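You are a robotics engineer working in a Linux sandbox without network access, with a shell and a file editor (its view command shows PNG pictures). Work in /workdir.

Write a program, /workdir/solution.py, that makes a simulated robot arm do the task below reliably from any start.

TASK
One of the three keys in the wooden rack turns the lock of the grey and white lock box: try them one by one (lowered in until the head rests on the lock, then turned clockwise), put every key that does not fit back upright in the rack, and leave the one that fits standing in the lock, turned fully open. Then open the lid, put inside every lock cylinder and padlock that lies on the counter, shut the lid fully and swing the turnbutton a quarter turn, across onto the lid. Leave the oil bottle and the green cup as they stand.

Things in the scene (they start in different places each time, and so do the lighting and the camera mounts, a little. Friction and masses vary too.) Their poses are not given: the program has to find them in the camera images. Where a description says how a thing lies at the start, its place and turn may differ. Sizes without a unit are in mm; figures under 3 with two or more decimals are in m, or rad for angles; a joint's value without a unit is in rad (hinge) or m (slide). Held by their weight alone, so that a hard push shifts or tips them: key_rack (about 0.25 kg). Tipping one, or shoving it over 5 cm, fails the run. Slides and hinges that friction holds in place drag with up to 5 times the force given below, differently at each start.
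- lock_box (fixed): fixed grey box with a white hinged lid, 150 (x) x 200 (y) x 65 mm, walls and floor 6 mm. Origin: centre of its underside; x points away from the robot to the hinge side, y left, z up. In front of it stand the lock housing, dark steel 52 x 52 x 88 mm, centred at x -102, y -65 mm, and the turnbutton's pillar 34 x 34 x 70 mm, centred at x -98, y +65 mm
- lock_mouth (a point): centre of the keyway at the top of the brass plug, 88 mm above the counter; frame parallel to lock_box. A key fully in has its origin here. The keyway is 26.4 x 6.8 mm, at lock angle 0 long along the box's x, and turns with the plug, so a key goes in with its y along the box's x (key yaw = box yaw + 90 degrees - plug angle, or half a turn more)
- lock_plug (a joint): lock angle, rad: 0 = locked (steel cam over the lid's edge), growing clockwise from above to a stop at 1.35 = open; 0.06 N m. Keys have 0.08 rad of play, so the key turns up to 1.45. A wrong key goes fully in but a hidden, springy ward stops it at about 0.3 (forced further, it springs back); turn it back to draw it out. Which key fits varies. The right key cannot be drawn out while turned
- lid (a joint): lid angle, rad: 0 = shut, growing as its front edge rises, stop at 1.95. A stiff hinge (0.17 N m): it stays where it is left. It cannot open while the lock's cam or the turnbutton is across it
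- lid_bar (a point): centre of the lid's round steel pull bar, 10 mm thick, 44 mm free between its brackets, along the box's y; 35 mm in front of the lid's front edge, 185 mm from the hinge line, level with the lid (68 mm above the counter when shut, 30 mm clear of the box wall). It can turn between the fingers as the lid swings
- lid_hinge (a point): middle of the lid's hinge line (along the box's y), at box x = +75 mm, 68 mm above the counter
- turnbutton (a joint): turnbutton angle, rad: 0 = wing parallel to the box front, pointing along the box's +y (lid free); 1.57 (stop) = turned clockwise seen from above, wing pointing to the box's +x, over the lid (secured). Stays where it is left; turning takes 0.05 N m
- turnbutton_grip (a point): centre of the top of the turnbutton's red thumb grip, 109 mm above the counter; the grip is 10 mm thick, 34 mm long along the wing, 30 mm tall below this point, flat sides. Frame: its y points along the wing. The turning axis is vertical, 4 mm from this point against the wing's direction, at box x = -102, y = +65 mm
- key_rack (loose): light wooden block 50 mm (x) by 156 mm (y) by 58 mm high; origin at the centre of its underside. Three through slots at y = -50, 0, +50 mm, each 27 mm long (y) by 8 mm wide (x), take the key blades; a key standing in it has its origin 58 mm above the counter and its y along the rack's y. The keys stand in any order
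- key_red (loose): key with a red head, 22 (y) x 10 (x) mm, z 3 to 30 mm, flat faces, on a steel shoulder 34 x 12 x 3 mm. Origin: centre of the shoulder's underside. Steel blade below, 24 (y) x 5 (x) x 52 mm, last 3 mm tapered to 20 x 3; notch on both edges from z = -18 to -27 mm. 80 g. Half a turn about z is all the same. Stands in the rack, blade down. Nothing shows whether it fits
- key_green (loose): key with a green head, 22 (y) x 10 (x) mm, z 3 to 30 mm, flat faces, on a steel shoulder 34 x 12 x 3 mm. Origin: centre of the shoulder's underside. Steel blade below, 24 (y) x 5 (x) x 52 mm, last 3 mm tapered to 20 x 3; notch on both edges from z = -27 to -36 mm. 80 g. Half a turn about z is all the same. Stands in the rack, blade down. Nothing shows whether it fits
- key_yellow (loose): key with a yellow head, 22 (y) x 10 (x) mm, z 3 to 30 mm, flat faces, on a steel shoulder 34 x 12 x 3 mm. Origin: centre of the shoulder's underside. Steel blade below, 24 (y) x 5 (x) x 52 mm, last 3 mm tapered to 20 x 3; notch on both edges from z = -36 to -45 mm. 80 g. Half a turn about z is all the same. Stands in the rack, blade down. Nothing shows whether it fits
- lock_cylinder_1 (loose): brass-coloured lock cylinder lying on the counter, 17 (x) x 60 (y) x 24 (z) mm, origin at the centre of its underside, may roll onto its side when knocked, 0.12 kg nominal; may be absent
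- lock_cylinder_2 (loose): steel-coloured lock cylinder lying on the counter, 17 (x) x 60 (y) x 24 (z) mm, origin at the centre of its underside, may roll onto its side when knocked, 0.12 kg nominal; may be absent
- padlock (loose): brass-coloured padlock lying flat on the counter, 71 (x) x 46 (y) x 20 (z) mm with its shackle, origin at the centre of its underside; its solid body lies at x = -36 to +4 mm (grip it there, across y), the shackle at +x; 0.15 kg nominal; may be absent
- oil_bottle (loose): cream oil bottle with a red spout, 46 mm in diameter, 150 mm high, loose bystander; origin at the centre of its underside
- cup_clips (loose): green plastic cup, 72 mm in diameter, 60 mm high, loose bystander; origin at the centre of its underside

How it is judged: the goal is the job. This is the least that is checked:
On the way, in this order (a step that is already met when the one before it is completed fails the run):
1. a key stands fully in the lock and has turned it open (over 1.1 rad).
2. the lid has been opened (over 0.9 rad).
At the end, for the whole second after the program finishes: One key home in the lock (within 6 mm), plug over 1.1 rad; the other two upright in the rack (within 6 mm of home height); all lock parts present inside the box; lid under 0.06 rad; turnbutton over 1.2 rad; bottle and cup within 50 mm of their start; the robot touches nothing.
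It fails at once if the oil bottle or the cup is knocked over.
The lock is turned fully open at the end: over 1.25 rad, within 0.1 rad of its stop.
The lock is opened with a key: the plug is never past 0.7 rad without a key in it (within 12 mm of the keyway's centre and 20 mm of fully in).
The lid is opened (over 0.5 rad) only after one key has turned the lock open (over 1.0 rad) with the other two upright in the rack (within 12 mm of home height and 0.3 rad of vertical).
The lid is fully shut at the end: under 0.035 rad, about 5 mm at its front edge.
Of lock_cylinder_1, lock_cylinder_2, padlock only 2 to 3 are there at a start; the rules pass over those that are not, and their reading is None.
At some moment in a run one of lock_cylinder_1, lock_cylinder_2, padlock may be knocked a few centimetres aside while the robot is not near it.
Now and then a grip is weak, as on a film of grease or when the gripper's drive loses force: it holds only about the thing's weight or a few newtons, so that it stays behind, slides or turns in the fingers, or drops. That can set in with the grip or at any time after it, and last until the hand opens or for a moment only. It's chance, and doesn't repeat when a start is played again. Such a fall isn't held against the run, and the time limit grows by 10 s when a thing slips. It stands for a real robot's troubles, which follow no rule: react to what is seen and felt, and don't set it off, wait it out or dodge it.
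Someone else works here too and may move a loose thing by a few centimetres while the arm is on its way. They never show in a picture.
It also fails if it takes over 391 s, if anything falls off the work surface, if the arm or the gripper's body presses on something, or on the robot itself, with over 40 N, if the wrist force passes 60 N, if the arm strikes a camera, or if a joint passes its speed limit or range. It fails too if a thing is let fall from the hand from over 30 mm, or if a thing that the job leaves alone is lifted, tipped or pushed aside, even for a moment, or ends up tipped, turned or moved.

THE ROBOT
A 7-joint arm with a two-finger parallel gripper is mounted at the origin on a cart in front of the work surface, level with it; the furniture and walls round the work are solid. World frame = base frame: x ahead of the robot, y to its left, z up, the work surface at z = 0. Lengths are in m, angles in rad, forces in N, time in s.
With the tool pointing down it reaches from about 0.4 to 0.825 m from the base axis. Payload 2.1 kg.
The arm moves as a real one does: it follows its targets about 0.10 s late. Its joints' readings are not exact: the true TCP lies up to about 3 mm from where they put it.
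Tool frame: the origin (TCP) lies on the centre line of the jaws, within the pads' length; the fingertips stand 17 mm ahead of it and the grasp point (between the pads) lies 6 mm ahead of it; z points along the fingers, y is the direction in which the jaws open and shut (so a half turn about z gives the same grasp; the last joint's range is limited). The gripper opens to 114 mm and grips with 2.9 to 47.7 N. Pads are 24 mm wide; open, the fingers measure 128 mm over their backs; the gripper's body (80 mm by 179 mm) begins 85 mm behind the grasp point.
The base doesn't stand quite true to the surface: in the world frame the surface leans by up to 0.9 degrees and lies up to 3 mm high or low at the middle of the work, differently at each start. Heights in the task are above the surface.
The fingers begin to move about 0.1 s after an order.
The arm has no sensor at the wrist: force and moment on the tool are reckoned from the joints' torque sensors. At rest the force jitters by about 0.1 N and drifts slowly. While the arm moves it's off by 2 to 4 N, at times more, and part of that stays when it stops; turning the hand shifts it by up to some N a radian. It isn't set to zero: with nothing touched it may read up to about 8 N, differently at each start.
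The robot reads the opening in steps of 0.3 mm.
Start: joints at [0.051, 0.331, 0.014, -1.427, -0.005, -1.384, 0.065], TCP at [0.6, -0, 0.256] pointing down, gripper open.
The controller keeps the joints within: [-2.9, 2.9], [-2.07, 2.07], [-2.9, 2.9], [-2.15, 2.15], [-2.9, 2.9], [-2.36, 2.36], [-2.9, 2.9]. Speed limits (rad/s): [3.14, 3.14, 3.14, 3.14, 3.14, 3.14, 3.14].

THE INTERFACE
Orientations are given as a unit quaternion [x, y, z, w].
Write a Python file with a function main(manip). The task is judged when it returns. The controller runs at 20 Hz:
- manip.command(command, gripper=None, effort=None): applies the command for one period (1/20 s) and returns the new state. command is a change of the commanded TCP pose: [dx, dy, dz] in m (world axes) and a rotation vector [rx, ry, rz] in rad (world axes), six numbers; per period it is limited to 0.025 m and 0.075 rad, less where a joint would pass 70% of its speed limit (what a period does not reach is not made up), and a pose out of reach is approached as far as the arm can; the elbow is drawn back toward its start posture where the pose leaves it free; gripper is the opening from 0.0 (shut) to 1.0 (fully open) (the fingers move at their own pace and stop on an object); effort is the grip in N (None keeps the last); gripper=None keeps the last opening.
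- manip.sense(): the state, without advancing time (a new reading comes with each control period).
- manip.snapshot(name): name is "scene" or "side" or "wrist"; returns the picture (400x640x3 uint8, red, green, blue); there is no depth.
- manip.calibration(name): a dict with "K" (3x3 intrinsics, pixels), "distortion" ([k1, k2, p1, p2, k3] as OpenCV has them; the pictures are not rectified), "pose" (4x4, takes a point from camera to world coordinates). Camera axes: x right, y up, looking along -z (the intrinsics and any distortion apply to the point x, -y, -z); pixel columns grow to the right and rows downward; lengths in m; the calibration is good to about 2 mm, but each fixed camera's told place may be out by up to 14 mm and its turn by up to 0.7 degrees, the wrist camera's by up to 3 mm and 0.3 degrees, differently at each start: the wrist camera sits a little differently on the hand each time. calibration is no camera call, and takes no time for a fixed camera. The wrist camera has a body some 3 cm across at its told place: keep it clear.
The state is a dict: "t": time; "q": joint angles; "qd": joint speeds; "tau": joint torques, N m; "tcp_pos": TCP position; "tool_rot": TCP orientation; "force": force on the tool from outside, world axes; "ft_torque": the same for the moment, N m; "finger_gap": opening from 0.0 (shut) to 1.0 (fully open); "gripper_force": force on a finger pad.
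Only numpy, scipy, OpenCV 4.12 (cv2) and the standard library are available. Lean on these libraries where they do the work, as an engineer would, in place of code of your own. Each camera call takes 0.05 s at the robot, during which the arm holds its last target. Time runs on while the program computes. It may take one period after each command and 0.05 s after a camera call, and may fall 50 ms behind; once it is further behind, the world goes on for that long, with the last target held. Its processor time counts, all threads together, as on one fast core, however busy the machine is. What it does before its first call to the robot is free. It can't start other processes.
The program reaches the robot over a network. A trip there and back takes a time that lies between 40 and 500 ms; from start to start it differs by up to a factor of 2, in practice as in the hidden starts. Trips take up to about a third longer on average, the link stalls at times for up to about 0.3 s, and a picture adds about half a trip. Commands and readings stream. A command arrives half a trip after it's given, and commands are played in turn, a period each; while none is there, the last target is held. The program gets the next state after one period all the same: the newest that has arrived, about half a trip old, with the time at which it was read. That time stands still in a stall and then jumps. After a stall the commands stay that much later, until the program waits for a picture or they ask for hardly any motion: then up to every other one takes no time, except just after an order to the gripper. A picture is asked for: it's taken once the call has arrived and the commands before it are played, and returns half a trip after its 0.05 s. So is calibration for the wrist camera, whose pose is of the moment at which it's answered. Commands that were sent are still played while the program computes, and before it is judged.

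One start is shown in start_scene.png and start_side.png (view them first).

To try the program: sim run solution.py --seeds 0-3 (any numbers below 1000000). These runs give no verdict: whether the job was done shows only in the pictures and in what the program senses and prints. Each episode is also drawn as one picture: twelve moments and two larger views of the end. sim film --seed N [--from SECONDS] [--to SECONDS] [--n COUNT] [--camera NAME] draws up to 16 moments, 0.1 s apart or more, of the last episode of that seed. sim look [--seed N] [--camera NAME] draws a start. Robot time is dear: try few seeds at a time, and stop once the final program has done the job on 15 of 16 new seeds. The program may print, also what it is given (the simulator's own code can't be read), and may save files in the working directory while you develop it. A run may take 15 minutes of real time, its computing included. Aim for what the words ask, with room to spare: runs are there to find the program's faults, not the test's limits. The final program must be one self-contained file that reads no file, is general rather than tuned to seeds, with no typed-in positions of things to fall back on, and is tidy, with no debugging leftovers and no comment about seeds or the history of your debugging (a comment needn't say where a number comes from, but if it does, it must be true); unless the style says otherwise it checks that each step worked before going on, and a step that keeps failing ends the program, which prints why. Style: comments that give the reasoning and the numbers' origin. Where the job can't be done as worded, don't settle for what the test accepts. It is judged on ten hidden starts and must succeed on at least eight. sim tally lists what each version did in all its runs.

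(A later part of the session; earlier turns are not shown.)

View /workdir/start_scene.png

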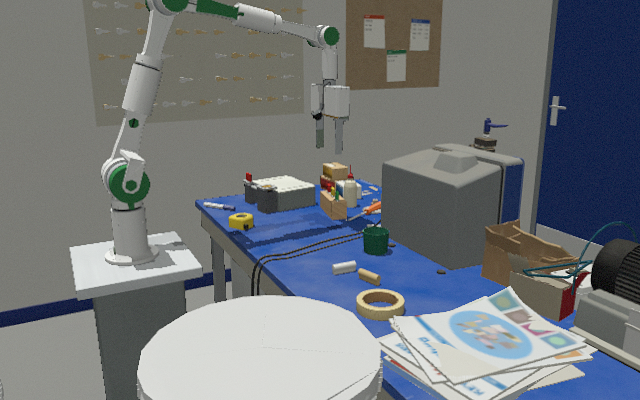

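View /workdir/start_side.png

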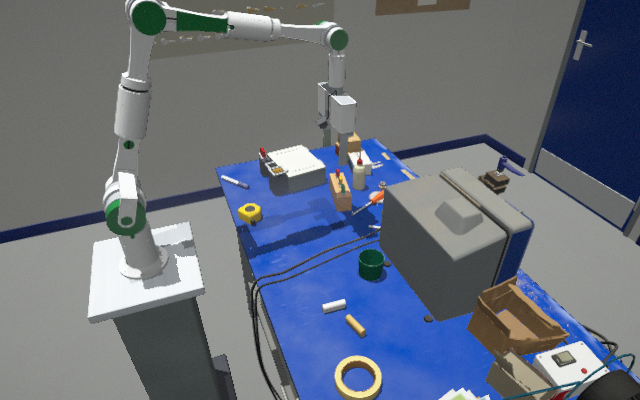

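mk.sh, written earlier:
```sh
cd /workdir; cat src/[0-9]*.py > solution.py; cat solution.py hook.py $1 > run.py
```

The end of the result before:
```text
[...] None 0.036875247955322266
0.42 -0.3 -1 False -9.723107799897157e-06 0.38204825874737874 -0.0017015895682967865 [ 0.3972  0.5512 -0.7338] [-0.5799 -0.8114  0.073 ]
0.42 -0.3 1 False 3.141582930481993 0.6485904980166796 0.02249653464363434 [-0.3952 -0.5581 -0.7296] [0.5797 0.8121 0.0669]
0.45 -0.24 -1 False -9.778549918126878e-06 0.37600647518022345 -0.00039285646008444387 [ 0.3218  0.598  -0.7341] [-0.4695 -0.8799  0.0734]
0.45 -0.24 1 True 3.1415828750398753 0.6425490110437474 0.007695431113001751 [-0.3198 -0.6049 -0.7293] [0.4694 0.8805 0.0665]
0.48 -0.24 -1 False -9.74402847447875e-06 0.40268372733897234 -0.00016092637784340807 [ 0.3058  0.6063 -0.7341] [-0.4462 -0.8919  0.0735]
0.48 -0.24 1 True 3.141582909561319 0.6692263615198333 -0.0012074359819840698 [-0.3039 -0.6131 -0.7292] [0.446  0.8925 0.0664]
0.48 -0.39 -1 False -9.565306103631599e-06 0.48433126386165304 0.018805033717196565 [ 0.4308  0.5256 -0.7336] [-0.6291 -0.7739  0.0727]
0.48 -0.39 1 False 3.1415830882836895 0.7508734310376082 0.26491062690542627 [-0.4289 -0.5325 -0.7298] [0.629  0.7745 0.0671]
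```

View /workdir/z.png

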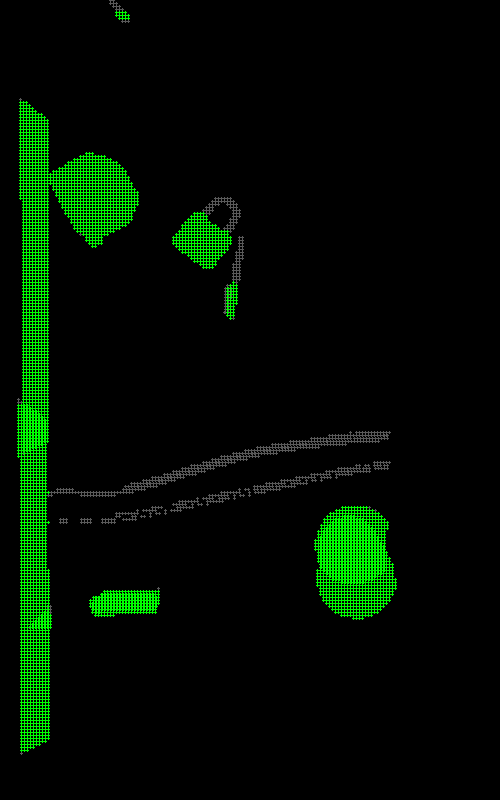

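```bash
cd /workdir && sh mk.sh; wc -l src/*; cat src/10_head.py src/20_vision.py
```

```bash
cd /workdir && cat src/30_rack.py src/40_parts.py src/45_fallen.py
```

```bash
cd /workdir && cat src/50_arm.py; cat hook.py exp3.py t21.py lib.py
```

```bash
cd /workdir && head -c 29000 src/60_job.py
```

```bash
cd /workdir && tail -c +29001 src/60_job.py; sim tally
```

```text
  122 src/10_head.py
  321 src/20_vision.py
   92 src/30_rack.py
  151 src/40_parts.py
  137 src/45_fallen.py
  153 src/50_arm.py
  640 src/60_job.py
 1616 total
"""Find the key that opens the lock box, stow the lock parts in the box and secure its lid.

Everything is measured with the wrist camera, by fitting edge models to its pictures. Poses are
kept in the frame of the joint readings, so the arm's own slowly varying error cancels between
looking and reaching. Lengths are in m, angles in rad, forces in N.
"""
import copy
import itertools
from collections import namedtuple

import cv2
import numpy as np
from scipy.ndimage import gaussian_filter1d
from scipy.optimize import least_squares
from scipy.spatial import cKDTree
from scipy.spatial.transform import Rotation

cv2.setNumThreads(1)

UP = np.array([0.0, 0.0, 1.0])
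PERIOD = 0.05

# The hand, from the task sheet.
MAX_GAP = 0.114
TIP = 0.017                 # fingertips ahead of the TCP
MAX_GRIP = 47.0
NEAREST_REACH = 0.40        # from the base axis, with the fingers down

# The box in its own frame. From the task sheet:
MOUTH = np.array([-0.102, -0.065, 0.088])
HINGE = np.array([0.075, 0.0, 0.068])
BAR_RADIUS = 0.185
BUTTON_AXIS = np.array([-0.102, 0.065, 0.109])      # level with the top of the thumb grip
BOX_FLOOR = 0.006
# Measured in wrist pictures:
LID_TOP = 0.071
HOUSING_BORE = 0.0375
PLUG_SIZE = (0.032, 0.022)
# The cam's inner end juts into the keyway, 10 mm down, and would catch the blade (felt by moving
# a key about in it). So the blade is aimed along the keyway's other end, which is chamfered.
KEYWAY_AIM = np.array([-0.0015, 0.0, 0.0])

# The rack and the keys, from the task sheet.
RACK_SIZE = (0.050, 0.156, 0.058)
SLOTS = (-0.050, 0.0, 0.050)
BLADE = 0.052
KEY_HEAD = ((-0.011, -0.005, 0.003), (0.011, 0.005, 0.030))     # x along the key's width
KEY_GRASP = 0.024           # TCP above the key's origin: the fingertips stay 4 mm off the shoulder


class Failure(Exception):
    """A step kept failing; the message says which and why."""


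class Slipped(Exception):
    """The key is no longer between the fingers."""


# ---------------------------------------------------------------- geometry

def pose(position, rotvec=(0, 0, 0)):
    matrix = np.eye(4)
    matrix[:3, :3] = Rotation.from_rotvec(rotvec).as_matrix()
    matrix[:3, 3] = position
    return matrix


def flat_pose(position, yaw):
    return pose(position, (0, 0, yaw))


def apply(matrix, points):
    return np.asarray(points, float) @ matrix[:3, :3].T + matrix[:3, 3]


def yaw_of(matrix):
    return np.arctan2(matrix[1, 0], matrix[0, 0])


def nearest_turn(angle, wanted, period=np.pi):
    """The angle nearest to `wanted` that equals `angle` modulo `period`."""
    return angle + period * np.round((wanted - angle) / period)


def hand_pose(frame, point, yaw):
    """TCP at `point` of `frame`, fingers down that frame's z, turned by `yaw` about it."""
    return frame @ flat_pose(point, yaw) @ pose((0, 0, 0), (np.pi, 0, 0))


def shifted(matrix, offset):
    return pose(offset) @ matrix


def corners(low, high):
    return np.array([(x, y, z) for x in (low[0], high[0]) for y in (low[1], high[1])
                     for z in (low[2], high[2])])


def lid_frame(angle):
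    """Takes points of the shut lid to where they are at this lid angle, in the box frame."""
    return pose(HINGE, (0, angle, 0)) @ pose(-HINGE)


def bar_point(angle):
    return apply(lid_frame(angle), HINGE - (BAR_RADIUS, 0, 0))


def key_in_lock(box, angle):
    """Frame of a key fully in the lock; its x lies along the keyway."""
    return box @ flat_pose(MOUTH, -angle)


def key_in_rack(rack, slot):
    return rack @ flat_pose((0, slot, RACK_SIZE[2]), np.pi / 2)


def on_counter(reference, point, yaw):
    """Frame on the counter's plane (the xy plane of `reference`) below `point`, with this
    yaw in the world."""
    x, y, _ = apply(np.linalg.inv(reference), point)
    return reference @ flat_pose((x, y, 0), yaw - yaw_of(reference))


# ---------------------------------------------------------------- pictures

# Weights on red, green, blue. The counter is blue, so red alone shows pale things against it,
# and red minus blue shows wood and brass against both the counter and grey steel.
PALE = (1.0, 0.0, 0.0)
WARM = (1.0, 0.0, -1.0)
BODY_ROW = 345              # below this picture row the gripper's body and carriages can show


class Camera:
    """The wrist camera: its lens, and its mount on the hand as told and as refined."""

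    def __init__(self, calibration, tool):
        self.matrix = np.array(calibration["K"], float)
        self.distortion = np.array(calibration["distortion"], float)
        self.told_mount = np.linalg.inv(tool) @ np.array(calibration["pose"], float)
        self.mount = self.told_mount

    def pixels(self, local):
        """Pixels of points in camera coordinates. The radius is capped outside the picture,
        where the distortion polynomial would fold points back in."""
        depth = np.maximum(-local[..., 2], 0.01)
        x, y = local[..., 0] / depth, -local[..., 1] / depth
        k1, k2, p1, p2, k3 = self.distortion
        r2 = np.minimum(x * x + y * y, 1.2)
        gain = 1 + r2 * (k1 + r2 * (k2 + r2 * k3))
        x, y = (x * gain + 2 * p1 * x * y + p2 * (r2 + 2 * x * x),
                y * gain + 2 * p2 * x * y + p1 * (r2 + 2 * y * y))
        (fx, _, cx), (_, fy, cy), _ = self.matrix
        return np.stack([fx * x + cx, fy * y + cy], -1)


class View:
    """One wrist picture with the hand's pose; `clear` marks the pixels the hand doesn't hide."""

    def __init__(self, camera, image, tool, gap):
        self.camera, self.tool, self.gap = camera, tool, gap
        self.image = image.astype(np.float32)
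        self.clear = np.ones(image.shape[:2], np.uint8)
        self.clear[BODY_ROW:] = 0
        for side in (-1, 1):    # a finger as a wedge, a little larger than it shows
            tip = corners((-0.012, gap / 2 - 0.002, TIP), (0.012, gap / 2 + 0.009, TIP + 0.002))
            root = corners((-0.013, gap / 2 - 0.002, -0.07), (0.015, gap / 2 + 0.020, -0.06))
            self.clear &= 1 - self.outline(apply(tool, np.vstack([tip, root]) * (1, side, 1)))

    def eye(self):
        return self.tool @ self.camera.mount

    def project(self, points, mount=None):
        eye = self.eye() if mount is None else self.tool @ mount
        return self.camera.pixels((points - eye[:3, 3]) @ eye[:3, :3])

    def outline(self, points):
        """Mask of the convex hull of these world points."""
        mask = np.zeros_like(self.clear)
        hull = cv2.convexHull(np.round(self.project(points)).astype(np.int32))
        return cv2.fillConvexPoly(mask, hull, 1)

    def sample(self, pixels):
        """Colours at an (n, m, 2) array of pixels, and which of them are in clear view."""
        pixels = pixels.astype(np.float32)
        return (cv2.remap(self.image, pixels, None, cv2.INTER_LINEAR),
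                cv2.remap(self.clear, pixels, None, cv2.INTER_NEAREST) > 0)

    def plan(self, frame, half_x, half_y, step):
        """The picture redrawn on the xy plane of `frame` (columns along x, rows along y):
        colours, which cells are in clear view, and the cells' coordinates in that frame."""
        x, y = np.meshgrid(np.arange(-half_x, half_x + step / 2, step),
                           np.arange(-half_y, half_y + step / 2, step))
        cells = np.stack([x, y, np.zeros_like(x)], -1)
        return *self.sample(self.project(apply(frame, cells))), cells

    def ground(self, counter, height):
        """Frame at this height above the counter, centred where the optical axis meets it."""
        eye = self.eye()
        point = eye[:3, 3] + eye[:3, 2] * (height - eye[2, 3]) / eye[2, 2]
        return on_counter(counter, point, 0) @ pose(height * UP)


def not_blue(colours):
    """True off the counter: its red is under 0.6 of its blue, in the light or in shadow."""
    return colours[..., 0] > 0.8 * colours[..., 2]


def warmth(colours):
    """Above zero for wood and brass, zero for grey, below for the counter, in any light."""
    return (colours[..., 0] - colours[..., 2]) / (colours[..., 0] + colours[..., 2] + 20)


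def painted(colours, paint):
    """Mask of a strong red, green or yellow; wood and brass are paler, or of a hue between."""
    hsv = cv2.cvtColor(np.clip(colours, 0, 255).astype(np.uint8), cv2.COLOR_RGB2HSV)
    middle, spread, saturation = {"red": (0, 8, 130), "green": (64, 20, 75),
                                  "yellow": (26, 7, 155)}[paint]
    hue = (hsv[..., 0].astype(int) - middle + 90) % 180 - 90
    return (abs(hue) <= spread) & (hsv[..., 1] > saturation) & (hsv[..., 2] > 35)


def search_rectangle(score, seen, size, step, yaws):
    """Best place for a rectangle that is high in `score` inside and low just outside:
    returns its contrast, (column, row) and yaw."""
    rim = 0.008
    score = np.where(seen, score, 0).astype(np.float32)
    reach = int(np.hypot(*size) / 2 / step + rim / step) + 2
    x, y = np.meshgrid(*[np.arange(-reach, reach + 1) * step] * 2)
    best = (-np.inf, None, None)
    for yaw in yaws:
        c, s = np.cos(yaw), np.sin(yaw)
        outside = np.maximum(abs(c * x + s * y) - size[0] / 2, abs(c * y - s * x) - size[1] / 2)
        inner, outer = outside <= 0, (outside > 0) & (outside < rim)
        edge = inner & (outside > -rim)
        kernel = 0.5 * inner / inner.sum() + 0.5 * edge / edge.sum() - 0.7 * outer / outer.sum()
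        response = cv2.filter2D(score, -1, kernel.astype(np.float32),
                                borderType=cv2.BORDER_CONSTANT)
        _, peak, _, cell = cv2.minMaxLoc(response)
        if peak > best[0]:
            best = (peak, cell, yaw)
    return best


# ---------------------------------------------------------------- edge models

# Points along a thing's edges, a step inwards from each (the side that is higher in the
# channel), a step along the edge, and the channel's weights.
Edges = namedtuple("Edges", "points inward along channel")


def line(start, end, inward, channel, spacing=0.004):
    start, end = np.array(start, float), np.array(end, float)
    length = np.linalg.norm(end - start)
    count = max(3, int(length / spacing))
    share = (np.arange(count) + 1.0) / (count + 1)      # corners are rounded: leave them out
    return Edges(start + share[:, None] * (end - start),
                 *(np.tile(v, (count, 1)) for v in (np.multiply(inward, 1e-3),
                                                    (end - start) * 1e-3 / length, channel)))


def join(parts):
    return Edges(*map(np.concatenate, zip(*parts)))


def moved(edges, matrix):
    turn = matrix[:3, :3].T
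    return Edges(apply(matrix, edges.points), edges.inward @ turn, edges.along @ turn,
                 edges.channel)


def rectangle(centre, size, channel, spacing=0.004, sign=1):
    """The four sides of a level rectangle, in the order +x, -x, +y, -y."""
    half, sides = np.array([size[0] / 2, size[1] / 2, 0]), []
    for normal in np.array([(1, 0, 0), (-1, 0, 0), (0, 1, 0), (0, -1, 0)]):
        middle, span = centre + normal * half, (1 - abs(normal)) * half
        sides.append(line(middle - span, middle + span, -sign * normal, channel, spacing))
    return sides


def match_edges(view, edges, reach, least=4.0):
    """Look up to `reach` pixels across each edge point (world frame) for the steepest rise
    inwards. Returns which points are in view, which were found, where, and the normals."""
    at = view.project(edges.points)
    along = view.project(edges.points + edges.along) - at
    along /= np.linalg.norm(along, axis=1, keepdims=True) + 1e-9
    normal = along[:, ::-1] * (1, -1)
    normal *= np.sign(np.sum(normal * (view.project(edges.points + edges.inward) - at), 1))[:, None]
    offsets = np.arange(-reach - 1.5, reach + 1.6, 0.5)
    across = at[:, None] + offsets[:, None] * normal[:, None]
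    strips = [view.sample(across + side * along[:, None]) for side in (-1.5, 0, 1.5)]
    profile = np.einsum("nmc,nc->nm", np.mean([s[0] for s in strips], 0), edges.channel)
    slope = gaussian_filter1d(profile, 1.4, axis=1, order=1, mode="nearest") * 2
    rows, peak = np.arange(len(at)), np.argmax(slope[:, 2:-2], 1) + 2
    before, top, after = (slope[rows, peak + k] for k in (-1, 0, 1))
    in_view = strips[1][1].all(1)
    found = in_view & (top > least) & (top >= before) & (top >= after)
    fraction = 0.5 * (after - before) / np.maximum(2 * top - before - after, 1e-6)
    shift = offsets[peak] + 0.5 * np.clip(fraction, -1, 1)
    return in_view, found, at + shift[:, None] * normal, normal


def edge_contrast(view, edges, poses, width=1.5):
    """For each candidate pose and edge point, the rise inwards across it, squashed to -1..1
    (zero where the point is out of view)."""
    def project(points):
        return view.project(points @ poses[:, :3, :3].transpose(0, 2, 1) + poses[:, None, :3, 3])

    at = project(edges.points)
    normal = (project(edges.points + edges.along) - at)[..., ::-1] * (1, -1)
    normal *= np.sign(np.sum(normal * (project(edges.points + edges.inward) - at), -1))[..., None]
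    normal *= width / (np.linalg.norm(normal, axis=-1, keepdims=True) + 1e-9)
    (inside, seen_in), (outside, seen_out) = view.sample(at + normal), view.sample(at - normal)
    return np.tanh(np.sum((inside - outside) * edges.channel, -1) / 30) * seen_in * seen_out


def fit_edges(views, model, spread, reaches, mount=lambda x: None, enough=20):
    """Fit parameters x (prior: zero, give or take `spread`) so that the world edges
    model(x, view) fall on the pictures' edges, searching ever more narrowly. Blur and gamma
    make bright faces look larger, so one such margin is fitted along with x.
    Returns x and the share of the visible edge points (or of `enough`) within a pixel."""
    spread = np.append(spread, 0.3)
    z = np.zeros(len(spread))
    camera = views[0].camera
    for reach in reaches:
        x = (z * spread)[:-1]
        if mount(x) is not None:
            camera.mount = mount(x)
        matches = [match_edges(view, model(x, view), reach) for view in views]

        def misses(z):
            x, margin = (z * spread)[:-1], z[-1] * spread[-1]
            return np.concatenate([
                np.sum((view.project(model(x, view).points[found], mount(x)) - at[found])
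                       * normal[found], 1) - margin
                for view, (_, found, at, normal) in zip(views, matches)])

        def residuals(z):
            """Cauchy loss on the edges, as shadows make false ones; none on the prior. The
            points of one edge err together, so each counts as if good to only a pixel."""
            miss, scale = misses(z), max(0.4, reach / 5)
            return np.append(np.sign(miss) * scale * np.sqrt(np.log1p((miss / scale) ** 2)), z)

        z = least_squares(residuals, z, method="lm", max_nfev=6 * (len(z) + 1), ftol=1e-3).x
    x = (z * spread)[:-1]
    if mount(x) is not None:
        camera.mount = mount(x)
    visible = sum(match[0].sum() for match in matches)
    return x, np.sum(abs(misses(z)) < 1) / max(visible, enough)


def nudged(frame, x):
    """`frame` moved by x[:3] and turned by x[3:6], both in its own axes."""
    return frame @ pose(x[:3], x[3:6])


# ---------------------------------------------------------------- the box

LID_EDGES = join(rectangle(np.array([0, 0, LID_TOP]), (0.150, 0.200), PALE, 0.008))
HOUSING_EDGES = join(rectangle(MOUTH, (0.052, 0.052), PALE, 0.003)[1:]
                     + rectangle(MOUTH, (HOUSING_BORE, HOUSING_BORE), PALE, 0.003, sign=-1))
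BOX_EDGES = join([LID_EDGES, HOUSING_EDGES])


def find_box(view):
    """The shut box from one overhead picture: search for the lid, then fit the edges."""
    frame, step = view.ground(np.eye(4), LID_TOP), 0.003
    colours, seen, cells = view.plan(frame, 0.21, 0.27, step)
    white = not_blue(colours) * (abs(warmth(colours)) < 0.12) * np.minimum(colours[..., 0] / 130, 1)
    _, (column, row), yaw = search_rectangle(white, seen, (0.150, 0.200), step,
                                             np.arange(-0.7, 0.71, 0.05))
    rough = flat_pose(apply(frame, cells[row, column]) - LID_TOP * UP, yaw)
    x, share = fit_edges([view], lambda x, _: moved(BOX_EDGES, nudged(rough, x)),
                         [0.02, 0.02, 0.004, 0.005, 0.005, 0.1], (12, 6, 3))
    return nudged(rough, x) if share > 0.45 else None


def calibrate_on_box(views, box):
    """Fit the box and the camera's mount together. The views are taken with the hand turned
    different ways, which is what tells an error of the mount from one of the box."""
    told = views[0].camera.told_mount
    x, share = fit_edges(views, lambda x, _: moved(BOX_EDGES, nudged(box, x)),
                         [0.005] * 3 + [0.01, 0.01, 0.02] + [0.0015] * 3 + [0.003] * 3,
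                         (9, 5, 3, 2), mount=lambda x: nudged(told, x[6:]))
    return nudged(box, x), share


def plug_angle(view, box, guess):
    """The lock's angle from the brass plug's long sides, or None if they aren't seen."""
    sides = join(rectangle(np.zeros(3), PLUG_SIZE, WARM, 0.0015)[2:])
    angles = guess + np.arange(-0.7, 0.7, 0.02)
    contrast = edge_contrast(view, sides, np.array([key_in_lock(box, a) for a in angles]))
    rough = angles[np.argmax(contrast.sum(1))]
    x, share = fit_edges(
        [view], lambda x, _: moved(sides, key_in_lock(box, rough + x[0]) @ pose((0, x[1], 0))),
        [0.1, 0.0005], (3, 2))
    return rough + x[0] if share > 0.4 else None


def lid_angle(view, box, low, high):
    """The lid's angle between these bounds, to about 0.02 rad, or None. The box's rim looks much
    like a shut lid's outline, so the pull bar, which only the lid has, must show as well."""
    angles = np.arange(max(low, -0.01), min(high, 1.96), 0.005)
    poses = np.array([box @ lid_frame(angle) for angle in angles])
    eye = view.eye()[:3, 3]

    def strength(edges, poses):
        return abs(edge_contrast(view, edges, poses, 2.0)).mean(1)

    top, under = ([strength(side, poses) for side in
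                   rectangle(np.array([-0.025, 0, z]), (0.100, 0.200), PALE, 0.008)[1:]]
                  for z in (LID_TOP, LID_TOP - 0.006))
    from_above = np.sum((eye - apply(box, HINGE)) * poses[:, :3, 2], 1) > 0
    outline = np.where(from_above, top, under).mean(0)
    bars = []
    for angle in angles:        # the round bar's outline lies square to the line of sight
        sight = apply(np.linalg.inv(box), eye) - bar_point(angle)
        bars.append(box @ pose(bar_point(angle), (0, np.arctan2(sight[0], sight[2]), 0)))
    bar = np.minimum(*(strength(line((x, -0.022, 0), (x, 0.022, 0), (1, 0, 0), PALE), np.array(bars))
                       for x in (-0.005, 0.005)))
    score = gaussian_filter1d(outline * (bar + 0.2), 1.5)
    return angles[np.argmax(score)] if score.max() > 0.2 else None


def lid_ajar(view, box):
    """The angle of a lid that is nearly shut, to about 0.005 rad; None if it isn't near."""
    x, share = fit_edges([view], lambda x, _: moved(LID_EDGES, box @ pose(x[1:]) @ lid_frame(x[0])),
                         [0.1, 0.001, 0.001, 0.0007], (12, 5, 2))
    return x[0] if share > 0.5 else None


def button_angle(views, box):
    """The turnbutton's angle, by laying its red grip over the pictures' red; None if not seen."""
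    grip = corners((-0.005, -0.013, -0.030), (0.005, 0.021, 0))
    around = apply(box, corners(BUTTON_AXIS - (0.025, 0.025, 0.03), BUTTON_AXIS + (0.025, 0.025, 0)))
    reds = [painted(v.image, "red") & (v.outline(around) & v.clear > 0) for v in views]
    angles, overlaps = np.arange(-0.3, 1.8, 0.03), []
    for angle in angles:
        points = apply(box @ flat_pose(BUTTON_AXIS, -angle), grip)
        shapes = [v.outline(points) & v.clear > 0 for v in views]
        overlaps.append(sum(np.count_nonzero(r & s) for r, s in zip(reds, shapes))
                        / max(sum(np.count_nonzero(r | s) for r, s in zip(reds, shapes)), 200))
    return angles[np.argmax(overlaps)] if max(overlaps) > 0.55 else None
```

```text

# ---------------------------------------------------------------- the rack and the keys

def rack_edges(rack, view):
    """The rack's outline against the counter, in its own frame: the foot of each wall that
    faces the camera, and the top of each that doesn't."""
    eye = apply(np.linalg.inv(rack), view.eye()[:3, 3])
    facing = (eye[0] > RACK_SIZE[0] / 2, eye[0] < -RACK_SIZE[0] / 2,
              eye[1] > RACK_SIZE[1] / 2, eye[1] < -RACK_SIZE[1] / 2)
    tops, feet = (rectangle(height * UP, RACK_SIZE, WARM) for height in (RACK_SIZE[2], 0))
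    return join([foot if faces else top for faces, top, foot in zip(facing, tops, feet)])


def fit_rack(view, box, rack, reaches):
    """Refine the rack's place and turn on the counter; None unless its outline, with at least
    one end, is found there."""
    rack = on_counter(box, rack[:3, 3], yaw_of(rack))
    edges = rack_edges(rack, view)
    x, share = fit_edges([view], lambda x, _: moved(edges, rack @ flat_pose(x[:3], x[3])),
                         [0.01, 0.01, 0.001, 0.1], reaches)
    rack = rack @ flat_pose(x[:3], x[3])
    _, found, _, _ = match_edges(view, moved(edges, rack), 1.5, least=8)
    ends = np.sum(found & (edges.inward[:, 1] != 0))
    return rack if share > 0.6 and ends >= 6 else None


def find_rack(view, box):
    """Search the whole picture for the rack. It stands on the same counter as the box."""
    frame, step = view.ground(box, RACK_SIZE[2]), 0.003
    colours, seen, cells = view.plan(frame, 0.21, 0.27, step)
    wood = (warmth(colours) > 0.08) & (colours[..., 2] > 0.3 * colours[..., 1])     # not yellow
    _, (column, row), yaw = search_rectangle(wood, seen, RACK_SIZE[:2], step,
                                             np.arange(-1.2, 1.21, 0.06))
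    rack = frame @ flat_pose(cells[row, column] - RACK_SIZE[2] * UP, yaw)
    rack = fit_rack(view, box, rack, (24, 12, 6, 3))
    return None if rack is None else fit_rack(view, box, rack, (4, 2))


def standing_key(view, frame):
    """The colour of the key whose head stands upright at this key frame, or None."""
    low, high = np.array(KEY_HEAD)
    head = view.outline(apply(frame, corners(low + 0.002, high - 0.002))) & view.clear > 0
    for paint in ("red", "green", "yellow"):
        if head.sum() > 60 and painted(view.image[head][None], paint).mean() > 0.75:
            return paint
    return None


def centred_on_key(view, frame):
    """`frame` slid along the rack's slot, which is 3 mm longer than the blade, to where the
    shoulder of the key standing in it really is. The camera faces that shoulder's +x end."""
    end = line((0.017, -0.005, 0), (0.017, 0.005, 0), (-1, 0, 0), np.negative(WARM), 0.001)
    x, share = fit_edges([view], lambda x, _: moved(end, frame @ pose((x[0], 0, 0))),
                         [0.0015], (5, 2), enough=len(end.points))
    return frame @ pose((x[0], 0, 0)) if share > 0.5 else frame


HELD_KEY = np.linalg.inv(hand_pose(np.eye(4), KEY_GRASP * UP, 0))      # key frame in the tool's
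# The camera looks at a held key's narrow side. Three edges show: both ends of the rounded head
# (x and z measured in wrist pictures) in the first channel, the blade's end in the second.
HELD_EDGES = join([line((x, -0.002, z), (x, 0.002, z), (-np.sign(x), 0, 0), channel)
                   for x, z, channel in ((0.0113, 0.0055, (1, 0, 0)), (-0.0098, 0.028, (1, 0, 0)),
                                         (0.012, 0.003 - BLADE, (0, 1, 0)))])


def key_in_hand(view, paint):
    """The key's frame in the tool's, as a weak grip may have let it slide or swing between the
    pads; None if it isn't seen. Wood or brass has to lie behind the blade's end: against those,
    steel stands out by its colour, whatever shadows fall on either."""
    view = copy.copy(view)
    view.clear = np.ones_like(view.clear)
    head = cv2.GaussianBlur(painted(view.image, paint) * np.float32(100), (0, 0), 0.8)
    view.image = np.dstack([head, -300 * np.clip(warmth(view.image), 0.04, 0.3), head])
    pivot = 0.018 * UP      # the middle of the part of the head that the pads cover

    def held(slide, drop, swing):
        return HELD_KEY @ pose(pivot + (slide, 0, -drop), (0, swing, 0)) @ pose(-pivot)

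    swings = np.arange(-0.39, 0.4, 0.013)
    shifts = np.array(list(itertools.product(np.arange(-0.003, 0.0031, 0.001),
                                             np.arange(-0.004, 0.023, 0.0015))))
    poses = np.repeat([[held(0, 0, swing) for swing in swings]], len(shifts), 0)
    poses[..., :3, 3] += (shifts @ [HELD_KEY[:3, 0], -HELD_KEY[:3, 2]])[:, None]
    contrast = edge_contrast(view, HELD_EDGES, view.tool @ poses.reshape(-1, 4, 4)).mean(1)
    score = (contrast.reshape(len(shifts), -1) - 0.25 * abs(swings)       # small slips are likelier
             - (abs(shifts) @ (40, 2))[:, None])
    shift, swing = np.unravel_index(np.argmax(score), score.shape)
    rough = np.append(shifts[shift], swings[swing])
    x, share = fit_edges([view], lambda x, _: moved(HELD_EDGES, view.tool @ held(*(rough + x))),
                         [0.0007, 0.003, 0.03], (3, 2), enough=len(HELD_EDGES.points))
    return held(*(rough + x)) if share > 0.5 else None


# ---------------------------------------------------------------- the lock parts

# A part's frame lies on the counter under the place to grip it, x along a cylinder or towards
# the padlock's shackle. It can be gripped across its width at the offsets in `spots` along x,
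# and, if `ends`, end to end.
Part = namedtuple("Part", "name frame length width spots ends")
# What else a picture shows on the counter, as world xy points: thin things such as cables,
# small things, which only the fingers could meet, and big ones, which are taken to be tall.
Clutter = namedtuple("Clutter", "thin low tall")
PART_MIDDLE = 0.012         # half the parts' height


def opened(mask, cells):
    disc = cv2.getStructuringElement(cv2.MORPH_ELLIPSE, (cells, cells))
    return cv2.morphologyEx(mask.astype(np.uint8), cv2.MORPH_OPEN, disc)


def find_parts(view, counter, known):
    """The lock parts and the clutter in a picture; `known` lists corner points of things to
    pass over. Parts are told by the size of their patch on the blue counter. Whatever is
    thinner than 10 mm (cables, hex keys, the padlock's shackle) is rubbed out first."""
    frame, step = view.ground(counter, PART_MIDDLE), 0.0015
    view = copy.copy(view)
    view.image = view.image.copy()
    for points in known:
        view.image[view.outline(points) > 0] = (0, 0, 255)
    colours, seen, cells = view.plan(frame, 0.21, 0.32, step)
    green = colours[..., 1] > 1.15 * np.maximum(colours[..., 0], 0.87 * colours[..., 2])
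    things, warm = (not_blue(colours) | green) & seen, warmth(colours) > 0.14
    rim = cv2.dilate((~seen).astype(np.uint8), np.ones((3, 3)), borderValue=1) > 0
    blue = cv2.findNonZero(opened(seen & ~things, 5))
    if blue is None:
        return [], Clutter(*np.zeros((3, 0, 2)))
    # The blue's hull ends at the counter's edge, and so parts a thing there from the floor beyond.
    within = cv2.fillConvexPoly(np.zeros(seen.shape, np.uint8), cv2.convexHull(blue), 1)
    within = cv2.erode(within, np.ones((3, 3))) > 0
    metal = things & within & ~green & ~painted(colours, "red") & ~painted(colours, "yellow")
    parts = []
    for mask in (metal, metal & warm, metal & ~warm):       # by colour, for parts that touch
        count, labels, stats, _ = cv2.connectedComponentsWithStats(opened(mask, 7))
        for label in range(1, count):
            area = stats[label, cv2.CC_STAT_AREA] * step ** 2
            if not 6e-4 < area < 32e-4 or (rim & (labels == label)).any():
                continue
            patch = labels == label
            centre, size, turn = cv2.minAreaRect(np.float32(cells[patch][:, :2] * 1000))
            centre, size = np.append(centre, 0) / 1000, np.array(size) / 1000 + step
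            yaw = np.radians(turn) + (np.pi / 2 if size[1] > size[0] else 0)
            around = (cv2.dilate(patch.astype(np.uint8), np.ones((7, 7))) > 0) & ~patch
            if area < 0.78 * size.prod() or (things & within)[around].mean() > 0.5:
                continue        # ragged, or only a piece of something larger
            if 0.053 < size.max() < 0.074 and 0.014 < size.min() < 0.032:
                name, length, width = "cylinder", 0.060, size.min()
            elif 0.036 < size.min() and size.max() < 0.056:
                # The shackle reaches 20 to 51 mm from the body's centre, on one of four sides.
                near = cells[things & ~patch & ~warm] - centre
                sides = yaw + np.pi / 2 * np.arange(4)
                votes = [np.sum((abs(local[:, 0] - 0.039) < 0.012) & (abs(local[:, 1]) < 0.018))
                         for local in (apply(flat_pose(0, -side), near) for side in sides)]
                if max(votes) * step ** 2 < 1.5e-4:
                    continue
                name, length, width, yaw = "padlock", 0.040, 0.046, sides[np.argmax(votes)]
            else:
                continue
            place = frame @ flat_pose(centre - PART_MIDDLE * UP, yaw)
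            if all(apart(place, other.frame) > 0.015 for other in parts):
                parts.append(Part(name, place, length, width, (0, 0.008, -0.008), name == "cylinder"))
    big = opened(things & ~green & ~painted(colours, "yellow"), 23) > 0
    thin, low, tall = (apply(frame, cells[::2, ::2][mask[::2, ::2]])[:, :2]
                       for mask in (opened(things, 3) > 0, opened(things, 7) > 0, big))
    for part in parts:
        tall = tall[np.linalg.norm(tall - part.frame[:2, 3], axis=1) > 0.04]
    return parts, Clutter(thin, low, tall[tall[:, 0] > NEAREST_REACH])     # nearer is the floor


def apart(first, second):
    return np.linalg.norm(first[:2, 3] - second[:2, 3])


# ---------------------------------------------------------------- choosing a grasp

def hand_points(gap):
    """Points on the fingers, and on the gripper's body and the camera, in the tool frame."""
    fingers = [(x, side * (gap / 2 + back * (0.007 + 0.12 * (TIP - z))), z)
               for x in (-0.012, 0, 0.012) for side in (-1, 1) for back in (0, 1)
               for z in np.linspace(TIP, -0.07, 8)]
    body = itertools.product(np.linspace(-0.04, 0.04, 5), np.linspace(-0.09, 0.09, 10),
                             (-0.079, -0.14))
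    camera = corners((0.05, -0.008, -0.18), (0.087, 0.028, -0.143))
    fitting = camera * (-1, 1, 1)       # the fixed cameras show a smaller part opposite it
    return np.array(fingers), np.vstack([list(body), camera, fitting])


def clutter_columns(low, tall, height):
    """Clutter as upright columns, small things of this height and big ones up past the hand."""
    return [(cKDTree(low), height, 0.002), (cKDTree(tall), 0.25, 0.008)]


def clearance(points, solids, columns):
    """Least distance from the points to the solids (frame, low corner, high corner) and to
    the columns (tree of xy points, height, radius); negative inside a solid."""
    least = np.inf
    for frame, low, high in solids:
        local = apply(np.linalg.inv(frame), points)
        least = min(least, np.maximum(np.subtract(low, local), local - high).max(1).min())
    for tree, height, radius in columns:
        under = points[points[:, 2] < height, :2]
        if len(under) and tree.n:
            least = min(least, tree.query(under, distance_upper_bound=0.03)[0].min() - radius)
    return least


# The hand's pose, the width it will close on, its opening beforehand, and its least clearance.
Grasp = namedtuple("Grasp", "hand width gap lengthwise room")


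def plan_grasp(part, solids, clutter):
    """The grasp that leaves the hand most room, with the fingertips on the counter. Upright and
    across the part is best; leaning, off centre or end to end only where it is crowded. The
    costs are weighted so that a millimetre too little room outweighs a small compromise."""
    local = apply(np.linalg.inv(part.frame), np.c_[clutter.low, np.zeros(len(clutter.low))])
    own = (abs(local[:, 0]) < part.length / 2 + 0.009) & (abs(local[:, 1]) < part.width / 2 + 0.007)
    far = np.linalg.norm(clutter.tall - part.frame[:2, 3], axis=1) > 0.04
    columns = clutter_columns(clutter.low[~own], clutter.tall[far], 0.04)
    bearing = np.arctan2(part.frame[1, 3], part.frame[0, 3])
    holds = [(0.4 * bool(rank), (x, 0, 0), turn, part.width)
             for rank, x in enumerate(part.spots) for turn in (0, np.pi)]
    if part.ends:
        holds += [(1.5 + 100 * abs(y), (0, y, 0), turn, part.length)
                  for y in (0, 0.006, -0.006) for turn in (np.pi / 2, -np.pi / 2)]
    leans = ((0, 0, 0), (0, 0.25, 0), (0, -0.25, 0), (0.15, 0, 0), (-0.15, 0, 0))
    options = []
    for (cost, place, turn, width), lean, spare in itertools.product(holds, leans, (0.022, 0.011)):
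        hand = hand_pose(part.frame, place, turn) @ pose(0, lean) @ pose(-TIP * UP)
        twist = abs(hand_yaw(hand) - bearing)       # the last joint's angle, near enough
        cramped = max(NEAREST_REACH - np.hypot(*apply(hand, -0.25 * UP)[:2]), 0)      # the wrist
        if twist < 2.6:
            cost += np.abs(lean) @ (10, 4, 0) + 0.3 * (spare < 0.02) + 0.1 * twist + 200 * cramped
            options.append((cost, Grasp(hand, width, width + spare, abs(turn) == np.pi / 2, None)))
    least, best = np.inf, None
    for cost, grasp in sorted(options, key=lambda option: option[0]):
        if cost >= least:
            break
        fingers, body = (clearance(apply(grasp.hand, points), solids, columns)
                         for points in hand_points(grasp.gap))
        cost += 400 * (max(0.005 - fingers, 0) + max(0.007 - body, 0))
        if cost < least:
            least, best = cost, grasp._replace(room=min(fingers, body))
    return best


# ---------------------------------------------------------------- a fallen key

HEAD_MIDDLE = 0.0165 * UP
LYING_TILT = 0.07           # on its 12 mm shoulder and the end of its 5 mm blade: 3.5 in 49
PICK_LEAN = 0.75            # about half of the quarter turn that stands a lying key up
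FLAT_KEY_EDGES = join(
    [line((side * 0.012, 0, -0.002), (side * 0.012, 0, 0.003 - BLADE), (-side, 0, 0), PALE, 0.003)
     for side in (-1, 1)]
    + [line((side * 0.013, 0, 0), (side * 0.017, 0, 0), (0, 0, 1), PALE) for side in (-1, 1)]
    + [line((-0.01, 0, -BLADE), (0.01, 0, -BLADE), (0, 0, 1), PALE, 0.002)])
EDGEWISE_KEY_EDGES = join(      # on its edge, the blade's thickness shows in place of its width
    [line((side * 0.0025, 0.006, -0.002), (side * 0.0025, 0.006, -BLADE), (-side, 0, 0), PALE, 0.003)
     for side in (-1, 1)])


def lying_frame(head, heading, tilt):
    """Frame of a key with its head's middle here, `heading` from blade to head, and its blade
    dipping by `tilt`."""
    return (flat_pose(head, heading + np.pi / 2) @ pose(0, (np.pi / 2 - tilt, 0, 0))
            @ pose(-HEAD_MIDDLE))


def head_patches(view, box, paint, height):
    """World points, at this height, of the patches that could be this key's head."""
    frame, step = view.ground(box, height), 0.001
    colours, seen, cells = view.plan(frame, 0.2, 0.3, step)
    button = view.outline(apply(box, corners(BUTTON_AXIS - (0.008, 0.016, 0.032),
                                             BUTTON_AXIS + (0.014, 0.024, 0.002))))
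    pixels = view.project(apply(frame, cells)).astype(np.float32)
    mask = painted(colours, paint) & seen & (cv2.remap(button, pixels, None, cv2.INTER_NEAREST) == 0)
    _, _, stats, middles = cv2.connectedComponentsWithStats(opened(mask, 5))
    return [apply(frame, cells[0, 0] + (*middle * step, 0))
            for (*_, width, length, area), middle in zip(stats[1:], middles[1:])
            if 150 < area < 1100 and max(width, length) < 50]


def fallen_key(views, box, paint, guess):
    """The frame of a key lying near `guess`, or None: its head by triangulation, then the way
    in which the blade's outline leads off from there."""
    normal, right = np.zeros((3, 3)), np.zeros(3)
    for view in views:
        point = min(head_patches(view, box, paint, 0.03), default=None,
                    key=lambda point: np.linalg.norm(point - guess))
        if point is None or np.linalg.norm(point - guess) > 0.05:
            return None
        ray = point - view.eye()[:3, 3]
        across = np.eye(3) - np.outer(ray, ray) / (ray @ ray)
        normal, right = normal + across, right + across @ point
    head = np.linalg.solve(normal, right) - 0.003 * UP      # its upper side is what shows
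    height = apply(np.linalg.inv(box), head)[2]
    if not -0.008 < height < 0.105:
        return None
    options = list(itertools.product(np.arange(0, 2 * np.pi, 0.04), np.arange(-0.93, 1.1, 0.2)))
    poses = np.array([lying_frame(head, *option) for option in options])
    score = np.max([np.mean([abs(edge_contrast(view, edges, poses, 2.5)).mean(1) for view in views], 0)
                    for edges in (FLAT_KEY_EDGES, EDGEWISE_KEY_EDGES)], 0)
    score[apply(np.linalg.inv(box), poses[:, :3, 3] - BLADE * poses[:, :3, 2])[:, 2] < -0.01] = 0
    if score.max() < 0.3:
        return None
    heading, tilt = options[np.argmax(score)]
    if height < 0.014 and abs(tilt - LYING_TILT) < 0.45:       # flat on the counter?
        flat = on_counter(box, head, heading)
        lying = lying_frame(0.007 * UP, 0, LYING_TILT)
        x, share = fit_edges(
            views, lambda x, _: moved(FLAT_KEY_EDGES, flat @ flat_pose((*x[:2], 0), x[2]) @ lying),
            [0.002, 0.002, 0.1], (6, 3, 2))
        if share > 0.45:
            return flat @ flat_pose((*x[:2], 0), x[2]) @ lying
    return lying_frame(head, heading, tilt)


def leaning_hand(key, box, flip):
    """The hand on a lying key's head, across its width and leaning away from the blade, with
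    the lower corner of each 24 mm wide fingertip on the counter near the head's top."""
    frame = on_counter(box, apply(key, 0.022 * UP), np.arctan2(key[1, 2], key[0, 2]))
    return (frame @ pose(0, (0, PICK_LEAN, 0)) @ pose((-0.012, 0, TIP))
            @ hand_pose(np.eye(4), 0, np.pi * flip))


def leaning_grasp(key, box, solids, clutter):
    """The leaning hand's pose if the key lies flat with room for it, else None. The hand has to
    lean across the arm: towards the base or away from it, the wrist runs out of range."""
    tip, head = apply(np.linalg.inv(box) @ key, [-BLADE * UP, HEAD_MIDDLE])
    bearing = np.arctan2(key[1, 3], key[0, 3])
    if abs(head[2] - 0.007) > 0.002 or abs(tip[2] - 0.002) > 0.002 or abs(
            key[:2, 2] @ (np.cos(bearing), np.sin(bearing))) > 0.5:
        return None
    local = apply(np.linalg.inv(key), np.c_[clutter.low, np.full(len(clutter.low), key[2, 3])])
    own = (abs(local[:, 0]) < 0.023) & (-BLADE - 0.006 < local[:, 2]) & (local[:, 2] < 0.037)
    columns = clutter_columns(clutter.low[~own], clutter.tall, 0.07)     # the cup's height
    for flip in (1, 0):     # best with the camera on the upper side
        hand = leaning_hand(key, box, flip)
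        if (abs(hand_yaw(hand) - bearing) < 2.2
                and NEAREST_REACH < np.hypot(*apply(hand, -0.25 * UP)[:2]) < 0.65
                and clearance(apply(hand, np.vstack(hand_points(0.04))), solids, columns) > 0.006):
            return hand
    return None


def key_as_part(key, box):
    """A fallen key as something to grasp from above: by its head, or, if it lies on the counter,
    by its blade or end to end."""
    heading, head = np.arctan2(key[1, 2], key[0, 2]), apply(key, HEAD_MIDDLE)
    height = apply(np.linalg.inv(box), head)[2]
    if height < 0.022 and abs(key[2, 2]) < 0.3:
        return Part("key", on_counter(box, apply(key, -0.011 * UP), heading), 0.082, 0.024,
                    (0.029, -0.018), True)
    frame = on_counter(box, head, heading) @ pose(max(height - 0.008, 0) * UP)
    return Part("key", frame, 0.06, 0.024, (0.002,), False)


def free_spot(box, solids, clutter, part, grasp):
    """The hand's pose for laying a key, held with this grasp, on bare counter nearby where the
    leaning hand has room for it. It is rolled a little, so that a key on its edge falls flat."""
    things = cKDTree(clutter.thin)
    columns = clutter_columns(clutter.low, clutter.tall, 0.07)
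    points = np.vstack(hand_points(grasp.gap))
    places = itertools.product(np.arange(0.42, 0.57, 0.03), np.arange(-0.42, 0.1, 0.03))
    for x, y in sorted(places, key=lambda place: np.linalg.norm(place - part.frame[:2, 3])):
        bearing = np.arctan2(y, x)
        for side in (-1, 1):
            frame = on_counter(box, (x, y, 0), bearing + side * np.pi / 2)
            key = frame @ lying_frame((0.0275, 0, 0.007), 0, LYING_TILT)
            axis = apply(key, np.linspace(-BLADE, 0.03, 6)[:, None] * UP)
            if things.query(axis[:, :2])[0].min() < 0.03 or clearance(axis, solids, []) < 0.05:
                continue
            for roll in (0.5, -0.5):
                hand = frame @ pose(0, (roll, 0, 0)) @ np.linalg.inv(part.frame) @ grasp.hand
                if (abs(hand_yaw(hand) - bearing) < 2.4
                        and NEAREST_REACH < np.hypot(*apply(hand, -0.25 * UP)[:2]) < 0.65
                        and clearance(apply(hand, points), solids, columns) > 0.008
                        and all(leaning_grasp(key @ pose((shift, 0, 0)), box, solids, clutter)
                                is not None for shift in (-0.012, 0.012))):
                    return hand
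    return None
```

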